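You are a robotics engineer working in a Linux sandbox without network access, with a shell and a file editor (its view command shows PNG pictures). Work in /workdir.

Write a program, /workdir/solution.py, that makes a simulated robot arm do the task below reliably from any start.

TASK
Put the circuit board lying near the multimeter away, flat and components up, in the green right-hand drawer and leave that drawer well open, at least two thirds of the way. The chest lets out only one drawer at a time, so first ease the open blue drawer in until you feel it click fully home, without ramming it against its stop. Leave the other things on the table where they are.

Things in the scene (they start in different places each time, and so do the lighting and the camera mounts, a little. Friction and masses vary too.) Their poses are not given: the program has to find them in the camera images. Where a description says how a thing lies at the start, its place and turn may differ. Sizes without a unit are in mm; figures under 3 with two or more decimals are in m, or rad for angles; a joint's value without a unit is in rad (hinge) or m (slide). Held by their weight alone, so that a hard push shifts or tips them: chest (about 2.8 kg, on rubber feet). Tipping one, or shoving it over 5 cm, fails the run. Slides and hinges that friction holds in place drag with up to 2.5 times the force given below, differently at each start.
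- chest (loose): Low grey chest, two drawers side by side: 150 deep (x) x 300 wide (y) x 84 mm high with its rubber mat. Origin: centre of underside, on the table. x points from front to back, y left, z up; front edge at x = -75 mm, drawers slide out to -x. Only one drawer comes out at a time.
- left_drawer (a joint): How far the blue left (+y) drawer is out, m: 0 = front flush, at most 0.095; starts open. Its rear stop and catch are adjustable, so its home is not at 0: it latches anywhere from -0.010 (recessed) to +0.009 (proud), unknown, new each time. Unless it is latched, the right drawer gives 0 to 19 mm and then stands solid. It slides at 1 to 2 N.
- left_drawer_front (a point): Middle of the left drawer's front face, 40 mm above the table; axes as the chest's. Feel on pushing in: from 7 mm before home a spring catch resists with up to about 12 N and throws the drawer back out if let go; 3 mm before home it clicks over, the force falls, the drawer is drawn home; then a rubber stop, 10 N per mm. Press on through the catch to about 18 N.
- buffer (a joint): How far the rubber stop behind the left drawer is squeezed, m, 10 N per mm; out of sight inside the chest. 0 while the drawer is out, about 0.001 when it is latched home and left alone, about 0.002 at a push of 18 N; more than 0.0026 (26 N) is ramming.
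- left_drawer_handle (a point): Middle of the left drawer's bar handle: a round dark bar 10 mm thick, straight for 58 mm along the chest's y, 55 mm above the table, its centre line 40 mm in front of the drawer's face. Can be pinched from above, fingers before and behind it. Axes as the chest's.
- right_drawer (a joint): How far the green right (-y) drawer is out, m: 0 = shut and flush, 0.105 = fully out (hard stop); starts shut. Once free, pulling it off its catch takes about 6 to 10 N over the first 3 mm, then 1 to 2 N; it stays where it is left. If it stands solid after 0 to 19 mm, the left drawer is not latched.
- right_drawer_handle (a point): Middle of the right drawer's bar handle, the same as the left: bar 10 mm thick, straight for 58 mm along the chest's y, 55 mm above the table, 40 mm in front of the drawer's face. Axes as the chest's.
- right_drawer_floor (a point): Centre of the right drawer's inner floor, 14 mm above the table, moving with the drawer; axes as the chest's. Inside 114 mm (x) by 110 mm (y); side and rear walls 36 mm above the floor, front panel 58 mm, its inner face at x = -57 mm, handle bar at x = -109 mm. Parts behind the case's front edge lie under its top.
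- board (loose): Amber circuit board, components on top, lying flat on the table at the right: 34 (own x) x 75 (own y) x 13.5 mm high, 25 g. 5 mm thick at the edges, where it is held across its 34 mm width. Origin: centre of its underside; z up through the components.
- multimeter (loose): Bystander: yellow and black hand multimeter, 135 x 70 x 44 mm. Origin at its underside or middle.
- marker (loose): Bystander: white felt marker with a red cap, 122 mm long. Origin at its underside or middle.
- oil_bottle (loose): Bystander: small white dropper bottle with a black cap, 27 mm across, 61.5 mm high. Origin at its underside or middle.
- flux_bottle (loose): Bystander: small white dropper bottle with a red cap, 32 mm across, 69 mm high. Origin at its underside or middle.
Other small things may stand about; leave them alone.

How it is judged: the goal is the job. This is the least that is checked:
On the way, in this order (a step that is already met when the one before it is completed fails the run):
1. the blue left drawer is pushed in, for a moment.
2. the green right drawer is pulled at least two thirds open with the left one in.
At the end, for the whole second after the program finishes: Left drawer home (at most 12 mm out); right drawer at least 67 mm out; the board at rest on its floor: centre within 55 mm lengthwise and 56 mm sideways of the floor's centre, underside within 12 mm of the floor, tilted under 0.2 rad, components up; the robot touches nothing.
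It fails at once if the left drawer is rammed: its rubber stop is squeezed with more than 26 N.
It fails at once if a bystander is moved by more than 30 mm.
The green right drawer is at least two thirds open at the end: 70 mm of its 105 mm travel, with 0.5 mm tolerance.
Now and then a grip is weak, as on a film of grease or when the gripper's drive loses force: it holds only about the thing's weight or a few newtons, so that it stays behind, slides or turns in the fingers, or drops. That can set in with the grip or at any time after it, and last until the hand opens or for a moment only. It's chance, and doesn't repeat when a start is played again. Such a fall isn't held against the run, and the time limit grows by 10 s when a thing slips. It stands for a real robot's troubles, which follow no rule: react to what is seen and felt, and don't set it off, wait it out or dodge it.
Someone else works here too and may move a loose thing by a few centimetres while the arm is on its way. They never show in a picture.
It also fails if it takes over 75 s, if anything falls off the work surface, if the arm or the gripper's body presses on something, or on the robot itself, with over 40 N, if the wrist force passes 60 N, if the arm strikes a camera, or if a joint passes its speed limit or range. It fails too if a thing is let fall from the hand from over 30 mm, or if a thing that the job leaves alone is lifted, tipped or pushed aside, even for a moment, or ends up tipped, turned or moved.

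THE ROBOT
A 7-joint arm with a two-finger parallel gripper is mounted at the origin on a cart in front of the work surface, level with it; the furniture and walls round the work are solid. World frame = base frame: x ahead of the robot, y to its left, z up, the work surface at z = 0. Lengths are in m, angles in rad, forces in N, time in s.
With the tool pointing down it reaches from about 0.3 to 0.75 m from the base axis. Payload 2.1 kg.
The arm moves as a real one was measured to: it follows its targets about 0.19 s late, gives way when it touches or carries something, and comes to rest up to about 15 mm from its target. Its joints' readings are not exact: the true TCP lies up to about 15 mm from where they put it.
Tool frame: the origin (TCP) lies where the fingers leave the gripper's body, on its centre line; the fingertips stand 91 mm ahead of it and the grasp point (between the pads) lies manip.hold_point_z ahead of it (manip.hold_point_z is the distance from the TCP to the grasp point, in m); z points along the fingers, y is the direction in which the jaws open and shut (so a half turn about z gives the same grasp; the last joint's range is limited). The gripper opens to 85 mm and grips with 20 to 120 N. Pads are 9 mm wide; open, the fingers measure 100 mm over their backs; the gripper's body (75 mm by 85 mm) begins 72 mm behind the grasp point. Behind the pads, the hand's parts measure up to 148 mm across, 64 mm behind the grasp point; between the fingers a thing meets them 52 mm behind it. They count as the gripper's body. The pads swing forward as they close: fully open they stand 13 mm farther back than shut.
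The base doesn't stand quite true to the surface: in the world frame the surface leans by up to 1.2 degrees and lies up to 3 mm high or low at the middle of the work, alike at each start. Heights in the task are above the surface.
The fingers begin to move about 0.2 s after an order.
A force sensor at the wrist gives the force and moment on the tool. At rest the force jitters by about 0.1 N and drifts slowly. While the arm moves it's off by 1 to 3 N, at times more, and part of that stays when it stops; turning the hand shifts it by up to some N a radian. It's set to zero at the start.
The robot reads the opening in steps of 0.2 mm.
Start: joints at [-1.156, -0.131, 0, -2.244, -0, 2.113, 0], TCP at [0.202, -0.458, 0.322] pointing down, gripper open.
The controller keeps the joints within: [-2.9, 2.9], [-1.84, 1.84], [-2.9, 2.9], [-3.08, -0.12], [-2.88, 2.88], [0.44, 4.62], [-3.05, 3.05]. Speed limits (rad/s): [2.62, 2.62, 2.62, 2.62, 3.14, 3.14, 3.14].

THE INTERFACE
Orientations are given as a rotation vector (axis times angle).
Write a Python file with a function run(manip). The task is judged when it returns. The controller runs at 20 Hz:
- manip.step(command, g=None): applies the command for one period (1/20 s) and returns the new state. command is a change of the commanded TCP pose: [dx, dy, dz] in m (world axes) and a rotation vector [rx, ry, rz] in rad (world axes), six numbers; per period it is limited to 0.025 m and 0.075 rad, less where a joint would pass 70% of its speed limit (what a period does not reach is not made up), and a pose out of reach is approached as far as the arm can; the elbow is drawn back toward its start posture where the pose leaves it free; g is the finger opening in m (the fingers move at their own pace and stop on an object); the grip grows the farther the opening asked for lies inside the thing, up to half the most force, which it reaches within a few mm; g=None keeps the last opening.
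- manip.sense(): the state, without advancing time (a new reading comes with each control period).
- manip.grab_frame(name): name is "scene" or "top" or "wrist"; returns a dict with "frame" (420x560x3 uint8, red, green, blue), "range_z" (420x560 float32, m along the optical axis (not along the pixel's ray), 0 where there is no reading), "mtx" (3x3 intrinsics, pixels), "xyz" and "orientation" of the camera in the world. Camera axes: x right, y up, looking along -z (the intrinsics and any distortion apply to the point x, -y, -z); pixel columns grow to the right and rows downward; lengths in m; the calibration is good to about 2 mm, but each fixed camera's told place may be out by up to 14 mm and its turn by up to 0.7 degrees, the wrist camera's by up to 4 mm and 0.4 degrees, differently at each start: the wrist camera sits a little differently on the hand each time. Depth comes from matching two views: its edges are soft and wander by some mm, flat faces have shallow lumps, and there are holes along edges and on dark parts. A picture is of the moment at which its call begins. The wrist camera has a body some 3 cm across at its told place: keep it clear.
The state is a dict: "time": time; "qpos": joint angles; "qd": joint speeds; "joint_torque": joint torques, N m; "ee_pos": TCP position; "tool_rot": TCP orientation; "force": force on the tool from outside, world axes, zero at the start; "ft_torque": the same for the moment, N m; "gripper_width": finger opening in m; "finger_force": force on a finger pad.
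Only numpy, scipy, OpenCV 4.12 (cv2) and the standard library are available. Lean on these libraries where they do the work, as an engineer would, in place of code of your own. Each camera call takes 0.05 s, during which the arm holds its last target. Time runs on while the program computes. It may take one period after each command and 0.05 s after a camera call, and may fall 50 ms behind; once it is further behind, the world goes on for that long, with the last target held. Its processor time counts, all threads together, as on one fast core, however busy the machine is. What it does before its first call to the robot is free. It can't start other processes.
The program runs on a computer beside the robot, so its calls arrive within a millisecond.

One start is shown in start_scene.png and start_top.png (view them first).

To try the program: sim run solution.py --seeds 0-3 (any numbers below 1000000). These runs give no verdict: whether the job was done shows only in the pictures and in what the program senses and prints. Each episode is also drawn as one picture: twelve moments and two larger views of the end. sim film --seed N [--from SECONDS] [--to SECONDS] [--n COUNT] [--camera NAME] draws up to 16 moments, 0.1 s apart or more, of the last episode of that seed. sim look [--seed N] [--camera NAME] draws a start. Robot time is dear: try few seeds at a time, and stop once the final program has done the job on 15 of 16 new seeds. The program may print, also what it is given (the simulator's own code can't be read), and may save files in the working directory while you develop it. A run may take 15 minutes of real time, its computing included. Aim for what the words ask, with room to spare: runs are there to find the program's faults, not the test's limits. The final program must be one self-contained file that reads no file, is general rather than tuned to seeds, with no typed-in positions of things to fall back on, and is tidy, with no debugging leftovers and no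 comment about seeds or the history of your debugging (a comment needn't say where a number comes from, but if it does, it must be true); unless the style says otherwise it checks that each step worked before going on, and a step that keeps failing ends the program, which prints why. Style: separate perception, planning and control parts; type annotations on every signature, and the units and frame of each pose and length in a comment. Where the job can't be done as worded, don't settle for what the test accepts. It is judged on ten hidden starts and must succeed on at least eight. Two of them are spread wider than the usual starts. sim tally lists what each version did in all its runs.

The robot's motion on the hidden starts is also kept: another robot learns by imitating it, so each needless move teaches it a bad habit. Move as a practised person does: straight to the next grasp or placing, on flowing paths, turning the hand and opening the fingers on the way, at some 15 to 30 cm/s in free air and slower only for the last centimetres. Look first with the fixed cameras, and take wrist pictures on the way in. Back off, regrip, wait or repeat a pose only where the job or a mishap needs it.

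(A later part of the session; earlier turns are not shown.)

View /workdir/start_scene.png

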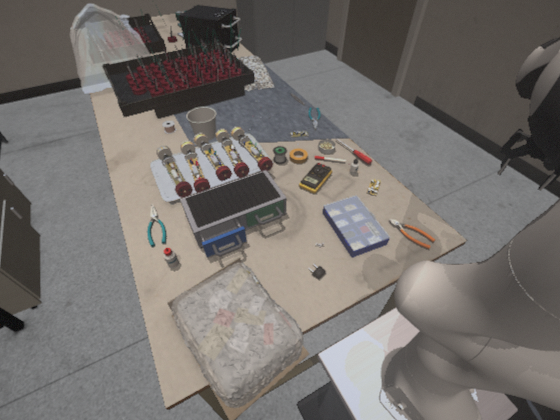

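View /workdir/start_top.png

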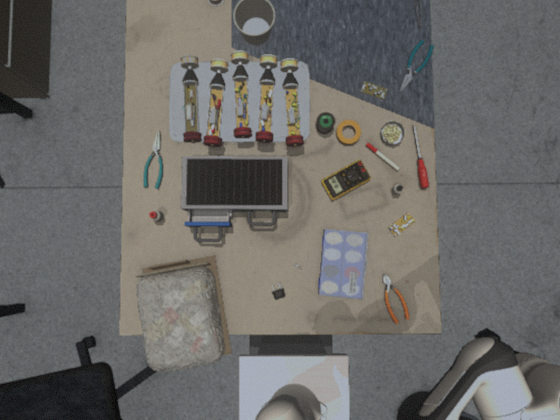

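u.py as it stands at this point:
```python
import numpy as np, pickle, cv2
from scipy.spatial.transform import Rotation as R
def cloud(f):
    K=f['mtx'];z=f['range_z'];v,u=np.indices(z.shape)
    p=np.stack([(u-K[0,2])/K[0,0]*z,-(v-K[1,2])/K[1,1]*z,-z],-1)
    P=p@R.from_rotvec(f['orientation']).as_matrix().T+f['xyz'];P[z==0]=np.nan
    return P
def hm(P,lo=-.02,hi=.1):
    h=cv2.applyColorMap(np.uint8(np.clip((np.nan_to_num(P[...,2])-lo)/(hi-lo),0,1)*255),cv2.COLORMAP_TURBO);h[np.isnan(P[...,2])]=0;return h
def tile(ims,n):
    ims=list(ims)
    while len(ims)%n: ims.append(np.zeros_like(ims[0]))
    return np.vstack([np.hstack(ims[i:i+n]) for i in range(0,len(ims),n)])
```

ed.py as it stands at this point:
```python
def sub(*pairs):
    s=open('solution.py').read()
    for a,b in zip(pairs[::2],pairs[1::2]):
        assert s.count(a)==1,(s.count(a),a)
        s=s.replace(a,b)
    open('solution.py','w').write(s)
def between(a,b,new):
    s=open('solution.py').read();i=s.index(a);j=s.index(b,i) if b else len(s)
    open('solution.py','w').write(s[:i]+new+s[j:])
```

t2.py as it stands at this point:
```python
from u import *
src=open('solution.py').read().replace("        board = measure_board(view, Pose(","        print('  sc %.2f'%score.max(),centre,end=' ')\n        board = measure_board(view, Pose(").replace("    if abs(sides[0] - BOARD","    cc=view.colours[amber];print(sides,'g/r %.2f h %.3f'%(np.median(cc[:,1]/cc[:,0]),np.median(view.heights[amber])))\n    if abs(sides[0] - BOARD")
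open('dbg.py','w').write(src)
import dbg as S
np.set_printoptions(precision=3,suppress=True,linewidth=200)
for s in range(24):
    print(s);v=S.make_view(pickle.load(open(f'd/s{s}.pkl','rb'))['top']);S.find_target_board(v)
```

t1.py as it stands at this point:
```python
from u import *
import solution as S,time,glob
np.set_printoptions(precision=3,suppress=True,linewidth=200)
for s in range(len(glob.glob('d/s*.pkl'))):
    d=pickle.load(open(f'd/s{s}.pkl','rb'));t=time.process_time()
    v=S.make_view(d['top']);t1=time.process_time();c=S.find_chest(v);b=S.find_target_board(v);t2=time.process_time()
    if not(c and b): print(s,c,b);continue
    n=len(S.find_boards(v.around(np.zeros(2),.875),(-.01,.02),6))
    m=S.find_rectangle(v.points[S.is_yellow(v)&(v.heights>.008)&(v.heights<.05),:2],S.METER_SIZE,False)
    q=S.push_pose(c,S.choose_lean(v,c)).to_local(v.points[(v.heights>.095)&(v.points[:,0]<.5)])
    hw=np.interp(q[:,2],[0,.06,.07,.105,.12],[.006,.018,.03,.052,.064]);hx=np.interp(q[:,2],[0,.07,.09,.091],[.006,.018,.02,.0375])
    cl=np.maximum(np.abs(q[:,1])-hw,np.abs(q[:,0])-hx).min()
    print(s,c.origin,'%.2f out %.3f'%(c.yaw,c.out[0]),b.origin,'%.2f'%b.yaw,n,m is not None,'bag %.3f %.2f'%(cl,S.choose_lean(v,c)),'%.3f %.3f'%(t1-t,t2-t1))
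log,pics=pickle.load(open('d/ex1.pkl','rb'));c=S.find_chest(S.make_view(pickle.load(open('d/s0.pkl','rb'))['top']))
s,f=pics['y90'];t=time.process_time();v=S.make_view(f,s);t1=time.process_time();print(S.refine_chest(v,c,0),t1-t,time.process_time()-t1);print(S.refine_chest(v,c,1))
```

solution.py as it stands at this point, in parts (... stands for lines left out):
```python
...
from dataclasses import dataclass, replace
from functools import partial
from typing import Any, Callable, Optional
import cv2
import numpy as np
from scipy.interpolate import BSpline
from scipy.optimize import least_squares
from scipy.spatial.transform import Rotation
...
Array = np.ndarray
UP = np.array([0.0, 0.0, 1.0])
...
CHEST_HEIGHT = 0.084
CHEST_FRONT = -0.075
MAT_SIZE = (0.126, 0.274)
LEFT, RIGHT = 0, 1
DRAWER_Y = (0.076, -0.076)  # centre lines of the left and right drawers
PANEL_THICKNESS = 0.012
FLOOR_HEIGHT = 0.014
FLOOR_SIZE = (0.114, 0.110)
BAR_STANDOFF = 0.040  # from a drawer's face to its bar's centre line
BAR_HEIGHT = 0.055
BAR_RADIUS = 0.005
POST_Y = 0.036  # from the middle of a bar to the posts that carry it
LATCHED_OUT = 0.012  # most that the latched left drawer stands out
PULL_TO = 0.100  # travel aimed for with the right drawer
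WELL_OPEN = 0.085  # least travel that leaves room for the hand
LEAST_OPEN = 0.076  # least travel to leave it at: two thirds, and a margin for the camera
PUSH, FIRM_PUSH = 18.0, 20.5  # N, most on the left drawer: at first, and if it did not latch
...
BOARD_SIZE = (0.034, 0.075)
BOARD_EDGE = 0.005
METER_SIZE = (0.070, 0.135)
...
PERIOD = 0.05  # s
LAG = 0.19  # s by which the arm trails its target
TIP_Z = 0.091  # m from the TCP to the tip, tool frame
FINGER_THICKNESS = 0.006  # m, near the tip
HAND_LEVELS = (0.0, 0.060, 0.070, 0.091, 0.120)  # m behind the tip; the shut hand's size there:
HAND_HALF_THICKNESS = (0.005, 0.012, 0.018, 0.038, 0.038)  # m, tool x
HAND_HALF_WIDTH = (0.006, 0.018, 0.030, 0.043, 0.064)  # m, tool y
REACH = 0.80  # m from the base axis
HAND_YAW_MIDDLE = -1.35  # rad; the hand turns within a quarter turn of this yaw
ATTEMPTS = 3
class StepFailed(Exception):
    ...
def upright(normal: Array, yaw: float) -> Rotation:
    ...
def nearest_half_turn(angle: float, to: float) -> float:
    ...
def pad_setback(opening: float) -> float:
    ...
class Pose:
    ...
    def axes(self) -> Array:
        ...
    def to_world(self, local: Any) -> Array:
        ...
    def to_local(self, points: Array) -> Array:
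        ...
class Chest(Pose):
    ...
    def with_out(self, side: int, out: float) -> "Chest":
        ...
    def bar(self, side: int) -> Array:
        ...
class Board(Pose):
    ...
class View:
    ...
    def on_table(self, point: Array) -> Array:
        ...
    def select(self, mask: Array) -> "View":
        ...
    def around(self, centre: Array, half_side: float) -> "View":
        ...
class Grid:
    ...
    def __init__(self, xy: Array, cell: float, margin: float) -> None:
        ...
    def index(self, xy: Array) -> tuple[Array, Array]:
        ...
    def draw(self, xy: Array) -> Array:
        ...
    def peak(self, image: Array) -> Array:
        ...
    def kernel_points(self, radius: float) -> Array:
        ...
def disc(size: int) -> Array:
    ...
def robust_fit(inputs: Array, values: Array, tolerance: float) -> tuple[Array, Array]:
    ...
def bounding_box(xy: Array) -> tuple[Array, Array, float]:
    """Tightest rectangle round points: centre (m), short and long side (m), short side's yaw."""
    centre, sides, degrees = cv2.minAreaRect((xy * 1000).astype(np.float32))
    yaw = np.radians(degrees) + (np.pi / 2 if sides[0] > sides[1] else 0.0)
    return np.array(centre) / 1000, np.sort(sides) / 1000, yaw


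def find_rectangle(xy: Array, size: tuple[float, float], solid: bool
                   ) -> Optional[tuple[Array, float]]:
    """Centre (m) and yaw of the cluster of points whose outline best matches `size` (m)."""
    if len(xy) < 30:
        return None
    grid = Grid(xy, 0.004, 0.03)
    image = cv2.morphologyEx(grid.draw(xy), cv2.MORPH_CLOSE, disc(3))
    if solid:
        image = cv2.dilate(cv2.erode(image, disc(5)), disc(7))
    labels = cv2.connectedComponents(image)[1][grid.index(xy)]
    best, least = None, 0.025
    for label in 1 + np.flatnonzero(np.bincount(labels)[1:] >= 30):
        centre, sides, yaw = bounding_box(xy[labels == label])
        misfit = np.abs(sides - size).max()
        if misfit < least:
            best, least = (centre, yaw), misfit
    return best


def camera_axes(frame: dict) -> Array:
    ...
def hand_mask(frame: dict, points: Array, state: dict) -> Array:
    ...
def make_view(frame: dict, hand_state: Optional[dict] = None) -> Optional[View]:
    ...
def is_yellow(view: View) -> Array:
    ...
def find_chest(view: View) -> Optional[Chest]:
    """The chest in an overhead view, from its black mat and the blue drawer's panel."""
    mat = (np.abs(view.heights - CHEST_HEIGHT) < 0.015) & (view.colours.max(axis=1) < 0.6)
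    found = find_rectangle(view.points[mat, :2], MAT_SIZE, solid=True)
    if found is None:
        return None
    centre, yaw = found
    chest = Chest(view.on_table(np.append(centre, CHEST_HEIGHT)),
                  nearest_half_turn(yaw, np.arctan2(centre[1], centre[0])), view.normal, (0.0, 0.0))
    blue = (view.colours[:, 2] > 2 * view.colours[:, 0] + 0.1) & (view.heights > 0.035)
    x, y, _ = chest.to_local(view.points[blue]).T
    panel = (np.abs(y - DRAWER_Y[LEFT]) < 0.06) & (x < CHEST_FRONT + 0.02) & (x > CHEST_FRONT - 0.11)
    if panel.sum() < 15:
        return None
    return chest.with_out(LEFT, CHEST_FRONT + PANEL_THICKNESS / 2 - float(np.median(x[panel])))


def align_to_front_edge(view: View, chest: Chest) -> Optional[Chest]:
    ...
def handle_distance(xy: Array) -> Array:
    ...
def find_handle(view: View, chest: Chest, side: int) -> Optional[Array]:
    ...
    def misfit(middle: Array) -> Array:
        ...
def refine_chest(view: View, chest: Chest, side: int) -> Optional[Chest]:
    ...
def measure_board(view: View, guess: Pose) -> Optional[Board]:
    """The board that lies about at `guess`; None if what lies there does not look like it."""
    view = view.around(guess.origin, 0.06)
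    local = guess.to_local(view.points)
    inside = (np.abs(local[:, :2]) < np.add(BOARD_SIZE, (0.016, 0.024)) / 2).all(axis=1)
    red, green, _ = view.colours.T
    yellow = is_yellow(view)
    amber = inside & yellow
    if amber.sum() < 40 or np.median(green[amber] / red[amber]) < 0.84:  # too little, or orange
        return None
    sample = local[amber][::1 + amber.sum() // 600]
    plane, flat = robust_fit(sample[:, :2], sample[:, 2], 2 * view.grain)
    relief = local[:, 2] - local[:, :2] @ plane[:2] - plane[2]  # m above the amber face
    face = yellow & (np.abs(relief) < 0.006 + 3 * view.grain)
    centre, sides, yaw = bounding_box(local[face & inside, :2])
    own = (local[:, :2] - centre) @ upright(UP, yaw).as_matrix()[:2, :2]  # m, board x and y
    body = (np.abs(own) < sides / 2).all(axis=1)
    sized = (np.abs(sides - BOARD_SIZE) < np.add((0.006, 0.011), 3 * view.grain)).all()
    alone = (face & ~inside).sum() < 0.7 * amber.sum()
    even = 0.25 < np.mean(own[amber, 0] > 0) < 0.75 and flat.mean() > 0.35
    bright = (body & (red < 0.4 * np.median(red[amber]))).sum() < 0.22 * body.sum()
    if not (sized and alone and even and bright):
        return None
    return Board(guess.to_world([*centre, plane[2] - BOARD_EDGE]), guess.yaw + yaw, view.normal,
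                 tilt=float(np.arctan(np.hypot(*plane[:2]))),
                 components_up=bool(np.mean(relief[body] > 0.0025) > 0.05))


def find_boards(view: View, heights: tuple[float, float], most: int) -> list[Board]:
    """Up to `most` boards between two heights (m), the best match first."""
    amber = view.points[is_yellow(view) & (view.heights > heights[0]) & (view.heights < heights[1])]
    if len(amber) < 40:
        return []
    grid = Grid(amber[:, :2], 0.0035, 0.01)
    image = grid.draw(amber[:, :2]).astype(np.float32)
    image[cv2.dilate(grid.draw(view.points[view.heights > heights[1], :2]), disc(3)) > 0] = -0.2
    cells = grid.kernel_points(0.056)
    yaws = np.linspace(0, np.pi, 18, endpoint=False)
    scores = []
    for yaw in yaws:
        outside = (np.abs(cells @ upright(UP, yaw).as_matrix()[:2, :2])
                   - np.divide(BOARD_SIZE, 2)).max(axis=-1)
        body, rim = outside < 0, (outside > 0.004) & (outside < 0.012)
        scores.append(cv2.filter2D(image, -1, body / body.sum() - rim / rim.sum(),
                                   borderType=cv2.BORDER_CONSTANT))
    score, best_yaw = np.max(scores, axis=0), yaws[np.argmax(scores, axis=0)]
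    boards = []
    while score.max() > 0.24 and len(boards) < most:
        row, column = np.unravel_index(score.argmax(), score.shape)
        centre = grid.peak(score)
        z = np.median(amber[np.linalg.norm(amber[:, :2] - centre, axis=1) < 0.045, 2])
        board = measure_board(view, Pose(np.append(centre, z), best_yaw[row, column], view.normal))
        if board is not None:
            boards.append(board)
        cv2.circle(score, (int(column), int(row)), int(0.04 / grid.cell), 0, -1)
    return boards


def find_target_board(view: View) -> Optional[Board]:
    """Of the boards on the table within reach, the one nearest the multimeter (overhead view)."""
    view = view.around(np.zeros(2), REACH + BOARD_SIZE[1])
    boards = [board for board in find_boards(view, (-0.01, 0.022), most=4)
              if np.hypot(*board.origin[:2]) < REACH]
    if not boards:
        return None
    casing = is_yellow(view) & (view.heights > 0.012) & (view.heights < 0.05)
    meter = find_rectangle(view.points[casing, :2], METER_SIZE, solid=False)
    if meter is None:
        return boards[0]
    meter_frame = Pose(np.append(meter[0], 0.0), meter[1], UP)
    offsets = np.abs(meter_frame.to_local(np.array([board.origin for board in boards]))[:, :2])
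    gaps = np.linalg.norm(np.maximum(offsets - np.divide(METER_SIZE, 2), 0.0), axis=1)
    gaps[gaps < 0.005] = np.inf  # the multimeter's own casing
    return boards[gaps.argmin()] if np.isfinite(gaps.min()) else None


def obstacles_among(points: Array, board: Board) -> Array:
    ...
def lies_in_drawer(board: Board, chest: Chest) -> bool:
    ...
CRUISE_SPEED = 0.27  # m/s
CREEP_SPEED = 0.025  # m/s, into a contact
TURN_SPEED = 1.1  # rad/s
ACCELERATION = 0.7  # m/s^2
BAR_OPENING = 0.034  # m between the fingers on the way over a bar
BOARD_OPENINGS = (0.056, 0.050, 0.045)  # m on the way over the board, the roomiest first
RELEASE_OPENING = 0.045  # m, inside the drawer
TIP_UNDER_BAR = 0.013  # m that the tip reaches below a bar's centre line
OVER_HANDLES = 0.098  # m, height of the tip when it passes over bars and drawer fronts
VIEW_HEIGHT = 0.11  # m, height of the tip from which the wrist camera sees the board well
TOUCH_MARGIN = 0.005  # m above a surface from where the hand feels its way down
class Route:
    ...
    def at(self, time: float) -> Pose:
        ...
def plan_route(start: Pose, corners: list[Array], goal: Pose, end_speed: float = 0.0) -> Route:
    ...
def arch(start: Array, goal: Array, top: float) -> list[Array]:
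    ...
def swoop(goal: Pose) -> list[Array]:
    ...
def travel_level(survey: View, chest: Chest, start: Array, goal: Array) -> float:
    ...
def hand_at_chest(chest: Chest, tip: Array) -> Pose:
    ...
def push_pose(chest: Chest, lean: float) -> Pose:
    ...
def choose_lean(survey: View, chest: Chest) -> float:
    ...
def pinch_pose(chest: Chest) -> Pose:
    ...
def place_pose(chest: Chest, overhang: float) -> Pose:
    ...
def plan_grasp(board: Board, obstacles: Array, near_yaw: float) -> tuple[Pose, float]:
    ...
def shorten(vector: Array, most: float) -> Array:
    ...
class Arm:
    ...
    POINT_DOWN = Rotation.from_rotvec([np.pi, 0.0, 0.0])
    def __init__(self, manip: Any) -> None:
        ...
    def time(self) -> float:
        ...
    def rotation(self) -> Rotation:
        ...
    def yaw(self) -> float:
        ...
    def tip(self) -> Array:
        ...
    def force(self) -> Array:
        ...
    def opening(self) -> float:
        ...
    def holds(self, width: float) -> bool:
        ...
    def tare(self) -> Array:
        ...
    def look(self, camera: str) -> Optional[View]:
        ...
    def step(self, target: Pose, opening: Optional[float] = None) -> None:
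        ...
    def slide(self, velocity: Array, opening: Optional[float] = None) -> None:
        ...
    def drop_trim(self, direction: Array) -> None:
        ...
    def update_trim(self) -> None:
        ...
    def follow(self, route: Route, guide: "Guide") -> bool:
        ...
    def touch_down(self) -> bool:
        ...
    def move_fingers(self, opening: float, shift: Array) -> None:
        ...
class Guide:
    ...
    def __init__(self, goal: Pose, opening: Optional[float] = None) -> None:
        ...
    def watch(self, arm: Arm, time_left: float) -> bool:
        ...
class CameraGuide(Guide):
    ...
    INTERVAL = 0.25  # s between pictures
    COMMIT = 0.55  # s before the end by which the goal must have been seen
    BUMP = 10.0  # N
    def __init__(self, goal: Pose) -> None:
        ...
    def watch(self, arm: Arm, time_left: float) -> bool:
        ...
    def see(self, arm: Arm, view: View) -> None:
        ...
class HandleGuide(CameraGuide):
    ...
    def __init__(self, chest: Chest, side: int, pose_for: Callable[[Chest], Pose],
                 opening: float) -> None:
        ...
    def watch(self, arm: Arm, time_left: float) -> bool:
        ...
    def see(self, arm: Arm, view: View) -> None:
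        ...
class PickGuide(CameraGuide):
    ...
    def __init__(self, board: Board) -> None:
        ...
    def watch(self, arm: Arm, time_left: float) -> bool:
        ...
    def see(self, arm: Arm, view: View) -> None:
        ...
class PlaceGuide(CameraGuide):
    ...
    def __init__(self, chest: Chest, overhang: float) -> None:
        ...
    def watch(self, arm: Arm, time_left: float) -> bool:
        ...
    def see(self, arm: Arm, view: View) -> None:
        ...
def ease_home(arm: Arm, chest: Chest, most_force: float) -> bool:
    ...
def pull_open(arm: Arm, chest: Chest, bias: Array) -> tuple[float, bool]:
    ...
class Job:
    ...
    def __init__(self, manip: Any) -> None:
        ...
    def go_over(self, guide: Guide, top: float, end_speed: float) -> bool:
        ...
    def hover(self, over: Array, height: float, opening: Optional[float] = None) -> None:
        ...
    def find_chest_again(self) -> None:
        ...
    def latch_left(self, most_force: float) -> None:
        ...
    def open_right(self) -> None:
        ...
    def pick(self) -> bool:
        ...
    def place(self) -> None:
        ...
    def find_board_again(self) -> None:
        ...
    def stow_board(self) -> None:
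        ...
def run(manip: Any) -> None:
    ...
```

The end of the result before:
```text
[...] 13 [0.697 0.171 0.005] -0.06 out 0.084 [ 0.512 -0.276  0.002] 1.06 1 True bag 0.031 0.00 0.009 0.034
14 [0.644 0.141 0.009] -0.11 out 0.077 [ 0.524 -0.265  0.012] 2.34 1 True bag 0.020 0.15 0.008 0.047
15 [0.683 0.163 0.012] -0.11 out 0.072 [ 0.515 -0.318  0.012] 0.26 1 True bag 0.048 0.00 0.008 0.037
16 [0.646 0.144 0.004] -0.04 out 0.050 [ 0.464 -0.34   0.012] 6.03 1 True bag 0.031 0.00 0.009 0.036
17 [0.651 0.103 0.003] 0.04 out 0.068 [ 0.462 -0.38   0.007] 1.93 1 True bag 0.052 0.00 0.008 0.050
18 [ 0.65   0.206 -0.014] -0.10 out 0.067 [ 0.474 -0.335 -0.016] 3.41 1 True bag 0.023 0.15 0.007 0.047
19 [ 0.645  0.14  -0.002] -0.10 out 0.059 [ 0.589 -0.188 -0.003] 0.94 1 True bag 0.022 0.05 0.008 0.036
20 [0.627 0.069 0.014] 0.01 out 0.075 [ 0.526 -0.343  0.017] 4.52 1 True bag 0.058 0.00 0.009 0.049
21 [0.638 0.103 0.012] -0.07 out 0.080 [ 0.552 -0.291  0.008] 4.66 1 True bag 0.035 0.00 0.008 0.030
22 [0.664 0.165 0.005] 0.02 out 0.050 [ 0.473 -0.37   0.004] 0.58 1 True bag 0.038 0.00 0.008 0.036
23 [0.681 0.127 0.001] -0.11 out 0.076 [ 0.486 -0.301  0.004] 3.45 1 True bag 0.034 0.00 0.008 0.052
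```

```bash
cd /workdir; python3 - <<'E'
from u import *
import solution as S
ims=[]
for s in(10,0,6):
    f=pickle.load(open(f'd/s{s}.pkl','rb'))['top'];v=S.make_view(f).around([.6,-.2],.15)
    print(S.find_boards(v,(-.01,.022),4),S.find_rectangle(v.points[S.is_yellow(v)&(v.heights>.012)&(v.heights<.05),:2],S.METER_SIZE,False))
    for C in (np.clip(v.colours[:,::-1]*150,0,255),np.repeat(S.is_yellow(v)[:,None]*255.,3,1),np.repeat(np.clip(v.heights[:,None]*6000,0,255),3,1)*np.where(v.heights[:,None]>.022,[0,0,1],1)):
        im=np.zeros((450,450,3),np.uint8)
        for p,c in zip(v.points,C): cv2.circle(im,(int((-.05-p[1])*1500),int((.75-p[0])*1500)),2,c.tolist(),-1)
        ims.append(im)
cv2.imwrite('a.png',tile(ims,3))
E
```

View /workdir/a.png

```text
[Board(origin=array([ 0.55507895, -0.29918686, -0.00261151]), yaw=np.float64(2.448014608716204), normal=array([ 0.00661303, -0.01192747,  0.999907  ]), tilt=0.11494707092483993, components_up=True)] (array([ 0.6675498 , -0.14823047]), np.float64(0.8039276393138927))
[Board(origin=array([ 0.51203615, -0.31934614,  0.00524581]), yaw=np.float64(2.5083566042413814), normal=array([0.01002551, 0.00109581, 0.99994914]), tilt=0.08106209644869102, components_up=True)] (array([ 0.60869647, -0.20697083]), np.float64(0.4158193812812743))
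[Board(origin=array([ 0.65388444, -0.15881166,  0.0068021 ]), yaw=np.float64(5.456635312827961), normal=array([0.00213318, 0.00413169, 0.99998919]), tilt=0.16264039375469708, components_up=True)] None
```

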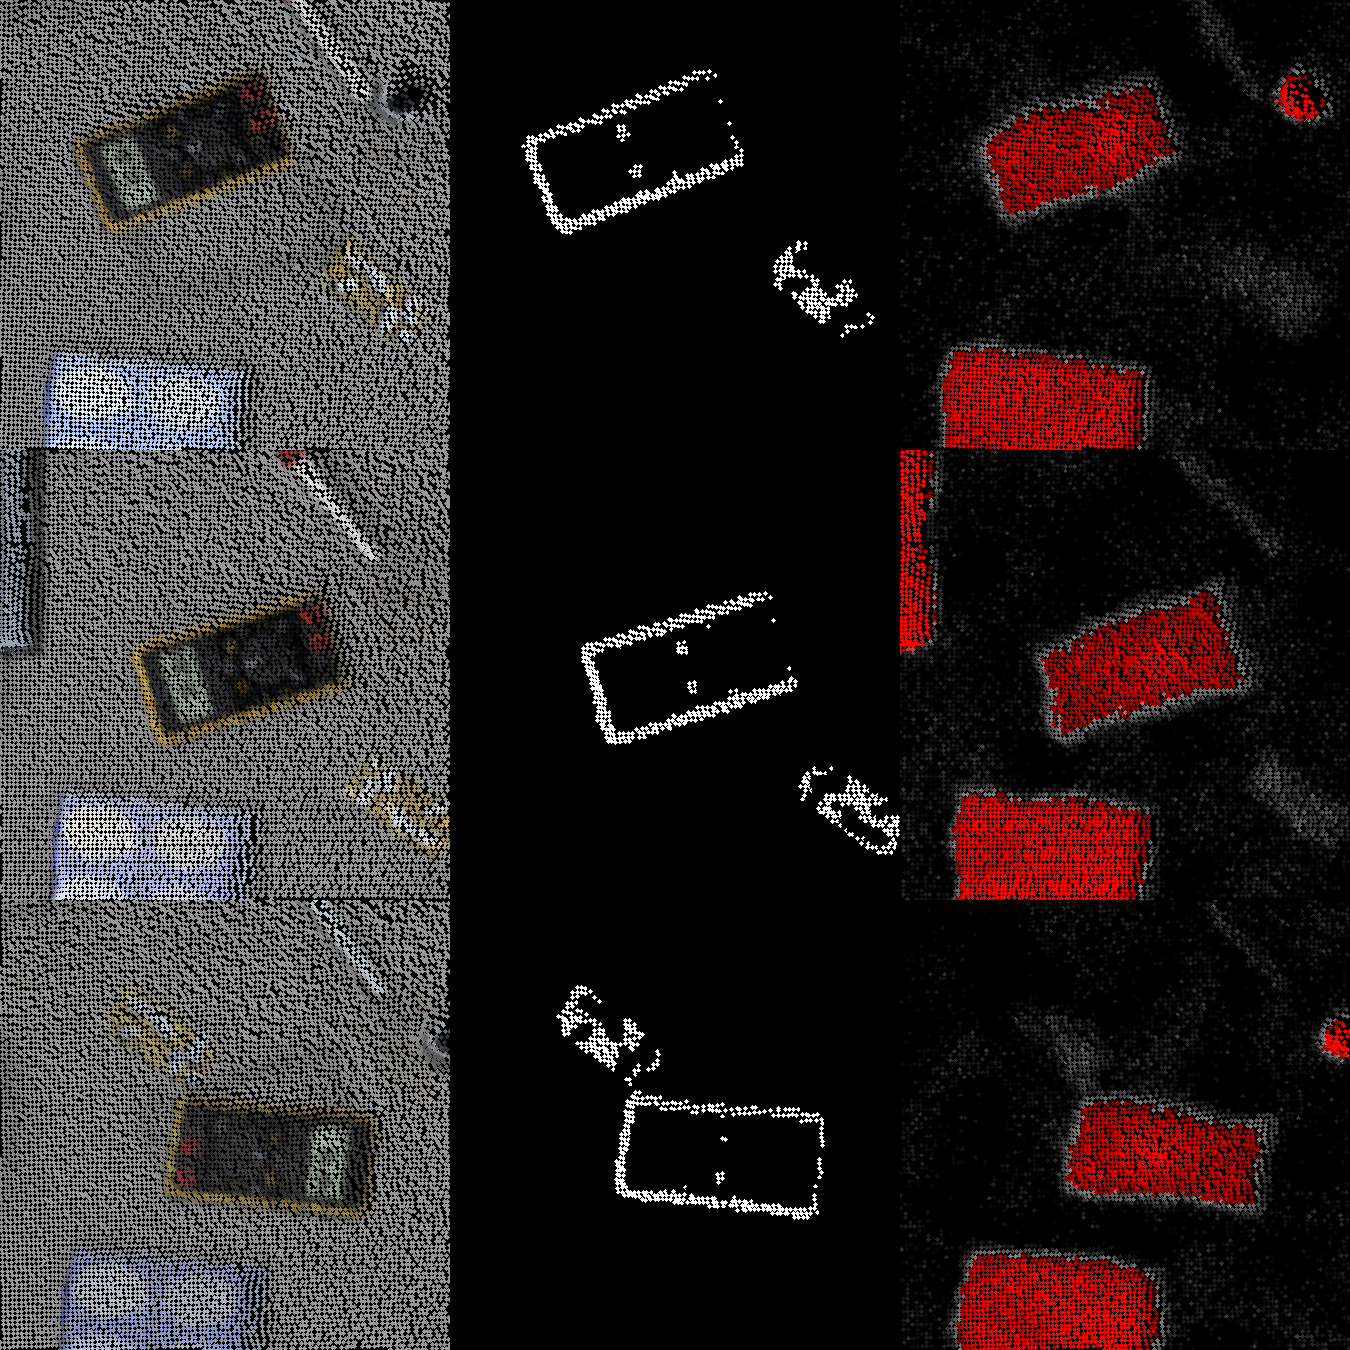

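```bash
cd /workdir; python3 - <<'E'
from ed import *
sub('''    grid = Grid(amber[:, :2], 0.0035, 0.01)
    image = grid.draw(amber[:, :2]).astype(np.float32)
    image[cv2.dilate(grid.draw(view.points[view.heights > heights[1], :2]), disc(3)) > 0] = -0.2
''','''    grid = Grid(amber[:, :2], 0.0035, 0.03)
    beside_taller = cv2.dilate(grid.draw(view.points[view.heights > heights[1], :2]), disc(5)) > 0
    image = np.where(beside_taller, 0, grid.draw(amber[:, :2])).astype(np.float32)
''','''        board = measure_board(view, Pose(np.append(centre, z), best_yaw[row, column], view.normal))
''','''        patch = view.around(centre, 0.06)
        board = measure_board(patch.select(~beside_taller[grid.index(patch.points[:, :2])]),
                              Pose(np.append(centre, z), best_yaw[row, column], view.normal))
''','''    even = 0.25 < np.mean(own[amber, 0] > 0) < 0.75 and flat.mean() > 0.35
''','''    filled = min((amber & (sign * own[:, 0] > 0)).sum() for sign in (-1, 1)) > 0.12 * body.sum()
''','alone and even and bright','alone and filled and bright and flat.mean() > 0.35',
'''    casing = is_yellow(view) & (view.heights > 0.012) & (view.heights < 0.05)
''','''    casing = (view.heights > 0.018) & (view.heights < 0.05)
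''',', solid=False','',', solid=True','','''size: tuple[float, float], solid: bool
                   ) ->''','size: tuple[float, float]) ->','''    if solid:
        image = cv2.dilate''','    image = cv2.dilate','of the cluster of points','of the solid patch of points')
E
sed -i 's/S.is_yellow(v)&(v.heights>.008)/(v.heights>.018)/;s/METER_SIZE,False/METER_SIZE/' t1.py; python3 t1.py | cut -c1-85 | head -24
```

```text
0 [0.691 0.085 0.001] -0.00 out 0.065 [ 0.512 -0.319  0.005] 2.51 1 True bag 0.060 0.
1 [ 0.609  0.111 -0.002] 0.11 out 0.069 [ 0.429 -0.307 -0.003] 2.88 1 True bag 0.070 
2 [0.643 0.136 0.011] -0.10 out 0.058 [ 0.468 -0.294  0.011] 2.21 1 True bag 0.022 0.
3 [0.643 0.139 0.001] 0.03 out 0.077 [ 0.52  -0.364  0.005] 0.23 1 True bag 0.019 0.3
4 [ 0.652  0.182 -0.01 ] -0.01 out 0.051 [ 0.536 -0.346 -0.009] 4.66 1 True bag 0.038
5 [ 0.688  0.155 -0.007] -0.07 out 0.056 [ 0.39  -0.363 -0.003] 4.49 1 True bag 0.062
6 [0.636 0.175 0.006] -0.03 out 0.074 [ 0.658 -0.157  0.007] 5.55 1 True bag 0.012 0.
7 [0.646 0.191 0.003] -0.07 out 0.080 [ 0.427 -0.38   0.002] 0.90 1 True bag 0.009 0.
8 [0.645 0.069 0.01 ] 0.06 out 0.052 [ 0.588 -0.348  0.008] 2.89 1 True bag 0.080 0.0
9 [0.661 0.153 0.005] -0.04 out 0.055 [ 0.605 -0.234  0.009] 1.13 1 True bag 0.021 0.
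10 [ 0.636  0.117 -0.   ] 0.02 out 0.073 [ 0.555 -0.299 -0.002] 2.45 1 True bag 0.034
11 [0.635 0.165 0.001] -0.11 out 0.085 [ 0.455 -0.331  0.003] 0.19 1 True bag 0.021 0
12 [ 0.642  0.214 -0.004] -0.08 out 0.084 [ 0.554 -0.279 -0.007] 5.87 1 True bag 0.00
13 [0.697 0.171 0.005] -0.06 out 0.084 [ 0.512 -0.276  0.002] 1.06 1 True bag 0.031 0
14 [0.644 0.141 0.009] -0.11 out 0.077 [ 0.524 -0.265  0.012] 5.48 1 True bag 0.020 0
15 [0.683 0.163 0.012] -0.11 out 0.072 [ 0.515 -0.318  0.012] 0.26 1 True bag 0.048 0
16 [0.646 0.144 0.004] -0.04 out 0.050 [ 0.464 -0.34   0.012] 2.89 1 True bag 0.031 0
17 [0.651 0.103 0.003] 0.04 out 0.068 [ 0.462 -0.38   0.007] 1.93 1 True bag 0.052 0.
18 [ 0.65   0.206 -0.014] -0.10 out 0.067 [ 0.474 -0.335 -0.016] 3.41 1 True bag 0.02
19 [ 0.645  0.14  -0.002] -0.10 out 0.059 [ 0.589 -0.188 -0.003] 0.94 1 True bag 0.02
20 Chest(origin=array([0.627, 0.069, 0.014]), yaw=np.float64(0.009836045308990293), n
21 [0.638 0.103 0.012] -0.07 out 0.080 [ 0.552 -0.291  0.008] 4.66 1 True bag 0.035 0
22 [0.664 0.165 0.005] 0.02 out 0.050 [ 0.473 -0.37   0.004] 0.58 1 True bag 0.038 0.
23 [0.681 0.127 0.001] -0.11 out 0.076 [ 0.488 -0.309  0.004] 3.45 1 True bag 0.034 0
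```

```bash
cd /workdir; cat > mk.py <<'E'
src=open('solution.py').read().replace("        patch = view.around(centre","        print('  sc %.2f'%score.max(),centre,end=' ')\n        patch = view.around(centre").replace("    if not (sized and","    print(sides,'g/r %.2f out %.2f fill %.2f dark %.2f flat %.2f up %.2f'%(np.median(green[amber] / red[amber]),(face & ~inside).sum()/amber.sum(),min((amber & (sign * own[:, 0] > 0)).sum() for sign in (-1, 1))/body.sum(),(body & (red < 0.4 * np.median(red[amber]))).sum()/body.sum(),flat.mean(),np.mean(relief[body] > 0.0025)),end=' ')\n    if not (sized and")
open('dbg.py','w').write(src)
E
cat > t2.py <<'E'
from u import *
import mk,dbg as S,glob
np.set_printoptions(precision=3,suppress=True,linewidth=200)
for s in range(len(glob.glob('d/s*.pkl'))):
    print('\n',s,end='');v=S.make_view(pickle.load(open(f'd/s{s}.pkl','rb'))['top']);S.find_target_board(v)
E
python3 t2.py
```

```text

 0  sc 0.51 [ 0.51 -0.32] [0.034 0.076] g/r 0.90 out 0.00 fill 0.24 dark 0.00 flat 0.93 up 0.33   sc 0.45 [ 0.828 -0.173]   sc 0.40 [ 0.79  -0.177] 
 1  sc 0.47 [ 0.793 -0.135]   sc 0.45 [ 0.429 -0.307] [0.033 0.072] g/r 0.90 out 0.00 fill 0.19 dark 0.00 flat 0.87 up 0.24   sc 0.31 [ 0.786 -0.174]   sc 0.26 [ 0.824 -0.16 ] 
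 2  sc 0.53 [ 0.832 -0.155]   sc 0.47 [ 0.468 -0.295] [0.032 0.074] g/r 0.90 out 0.00 fill 0.22 dark 0.00 flat 0.83 up 0.39 
 3  sc 0.48 [ 0.788 -0.181]   sc 0.46 [ 0.519 -0.363] [0.032 0.074] g/r 0.91 out 0.00 fill 0.20 dark 0.00 flat 0.91 up 0.28   sc 0.44 [ 0.827 -0.185] 
 4  sc 0.49 [ 0.537 -0.345] [0.036 0.071] g/r 0.92 out 0.01 fill 0.13 dark 0.00 flat 0.89 up 0.26   sc 0.47 [ 0.792 -0.145]   sc 0.29 [ 0.81 -0.18] 
 5  sc 0.42 [ 0.387 -0.364] [0.035 0.072] g/r 0.91 out 0.00 fill 0.14 dark 0.00 flat 0.85 up 0.30   sc 0.33 [ 0.818 -0.165] 
 6  sc 0.47 [ 0.656 -0.157] [0.037 0.078] g/r 0.93 out 0.00 fill 0.16 dark 0.00 flat 0.89 up 0.34   sc 0.46 [ 0.786 -0.174]   sc 0.39 [ 0.821 -0.157] 
 7  sc 0.41 [ 0.43  -0.381] [0.038 0.073] g/r 0.91 out 0.00 fill 0.15 dark 0.00 flat 0.92 up 0.36   sc 0.34 [ 0.829 -0.171] 
 8  sc 0.50 [ 0.796 -0.164]   sc 0.42 [ 0.586 -0.353] [0.034 0.067] g/r 0.92 out 0.00 fill 0.19 dark 0.00 flat 0.87 up 0.35   sc 0.31 [ 0.824 -0.192] 
 9  sc 0.46 [ 0.606 -0.234] [0.033 0.071] g/r 0.91 out 0.00 fill 0.24 dark 0.00 flat 0.86 up 0.31   sc 0.43 [ 0.802 -0.16 ]   sc 0.29 [ 0.84  -0.153]   sc 0.27 [ 0.795 -0.199] 
 10  sc 0.46 [ 0.791 -0.173]   sc 0.44 [ 0.557 -0.295] [0.034 0.074] g/r 0.91 out 0.00 fill 0.15 dark 0.00 flat 0.91 up 0.20   sc 0.29 [ 0.809 -0.138] 
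 11  sc 0.43 [ 0.456 -0.331] [0.034 0.078] g/r 0.90 out 0.00 fill 0.18 dark 0.00 flat 0.92 up 0.31   sc 0.26 [ 0.788 -0.195] 
 12  sc 0.48 [ 0.553 -0.277] [0.034 0.076] g/r 0.91 out 0.00 fill 0.24 dark 0.00 flat 0.91 up 0.32   sc 0.43 [ 0.805 -0.183] 
 13  sc 0.50 [ 0.808 -0.179]   sc 0.49 [ 0.51  -0.274] [0.034 0.072] g/r 0.90 out 0.00 fill 0.23 dark 0.00 flat 0.85 up 0.47   sc 0.42 [ 0.825 -0.141] 
 14  sc 0.48 [ 0.799 -0.14 ]   sc 0.47 [ 0.523 -0.266] [0.034 0.071] g/r 0.91 out 0.00 fill 0.17 dark 0.00 flat 0.86 up 0.35   sc 0.34 [ 0.827 -0.168] 
 15  sc 0.51 [ 0.786 -0.163]   sc 0.45 [ 0.513 -0.317] [0.032 0.071] g/r 0.93 out 0.00 fill 0.18 dark 0.00 flat 0.92 up 0.24   sc 0.44 [ 0.824 -0.156] 
 16  sc 0.52 [ 0.816 -0.182]   sc 0.45 [ 0.466 -0.34 ] [0.033 0.075] g/r 0.92 out 0.00 fill 0.22 dark 0.00 flat 0.91 up 0.32   sc 0.31 [ 0.777 -0.175] 
 17  sc 0.53 [ 0.789 -0.18 ]   sc 0.42 [ 0.467 -0.376] [0.038 0.074] g/r 0.92 out 0.00 fill 0.12 dark 0.00 flat 0.91 up 0.23   sc 0.28 [ 0.813 -0.148] 
 18  sc 0.47 [ 0.473 -0.334] [0.032 0.075] g/r 0.91 out 0.00 fill 0.21 dark 0.00 flat 0.90 up 0.31   sc 0.43 [ 0.816 -0.145]   sc 0.39 [ 0.799 -0.18 ] 
 19  sc 0.44 [ 0.816 -0.173]   sc 0.44 [ 0.589 -0.19 ] [0.034 0.073] g/r 0.90 out 0.02 fill 0.19 dark 0.00 flat 0.88 up 0.38   sc 0.33 [ 0.799 -0.138] 
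 20  sc 0.44 [ 0.781 -0.182]   sc 0.32 [ 0.827 -0.185]   sc 0.30 [ 0.526 -0.343] [0.029 0.07 ] g/r 0.91 out 0.00 fill 0.12 dark 0.00 flat 0.92 up 0.35 
 21  sc 0.51 [ 0.552 -0.291] [0.036 0.074] g/r 0.90 out 0.00 fill 0.20 dark 0.00 flat 0.88 up 0.40   sc 0.50 [ 0.836 -0.158]   sc 0.32 [ 0.811 -0.189] 
 22  sc 0.48 [ 0.472 -0.367] [0.034 0.073] g/r 0.92 out 0.00 fill 0.21 dark 0.00 flat 0.94 up 0.30   sc 0.44 [ 0.801 -0.195]   sc 0.38 [ 0.801 -0.153] 
 23  sc 0.44 [ 0.489 -0.309] [0.035 0.073] g/r 0.91 out 0.00 fill 0.17 dark 0.00 flat 0.91 up 0.34   sc 0.31 [ 0.811 -0.204]   sc 0.31 [ 0.818 -0.165]
```

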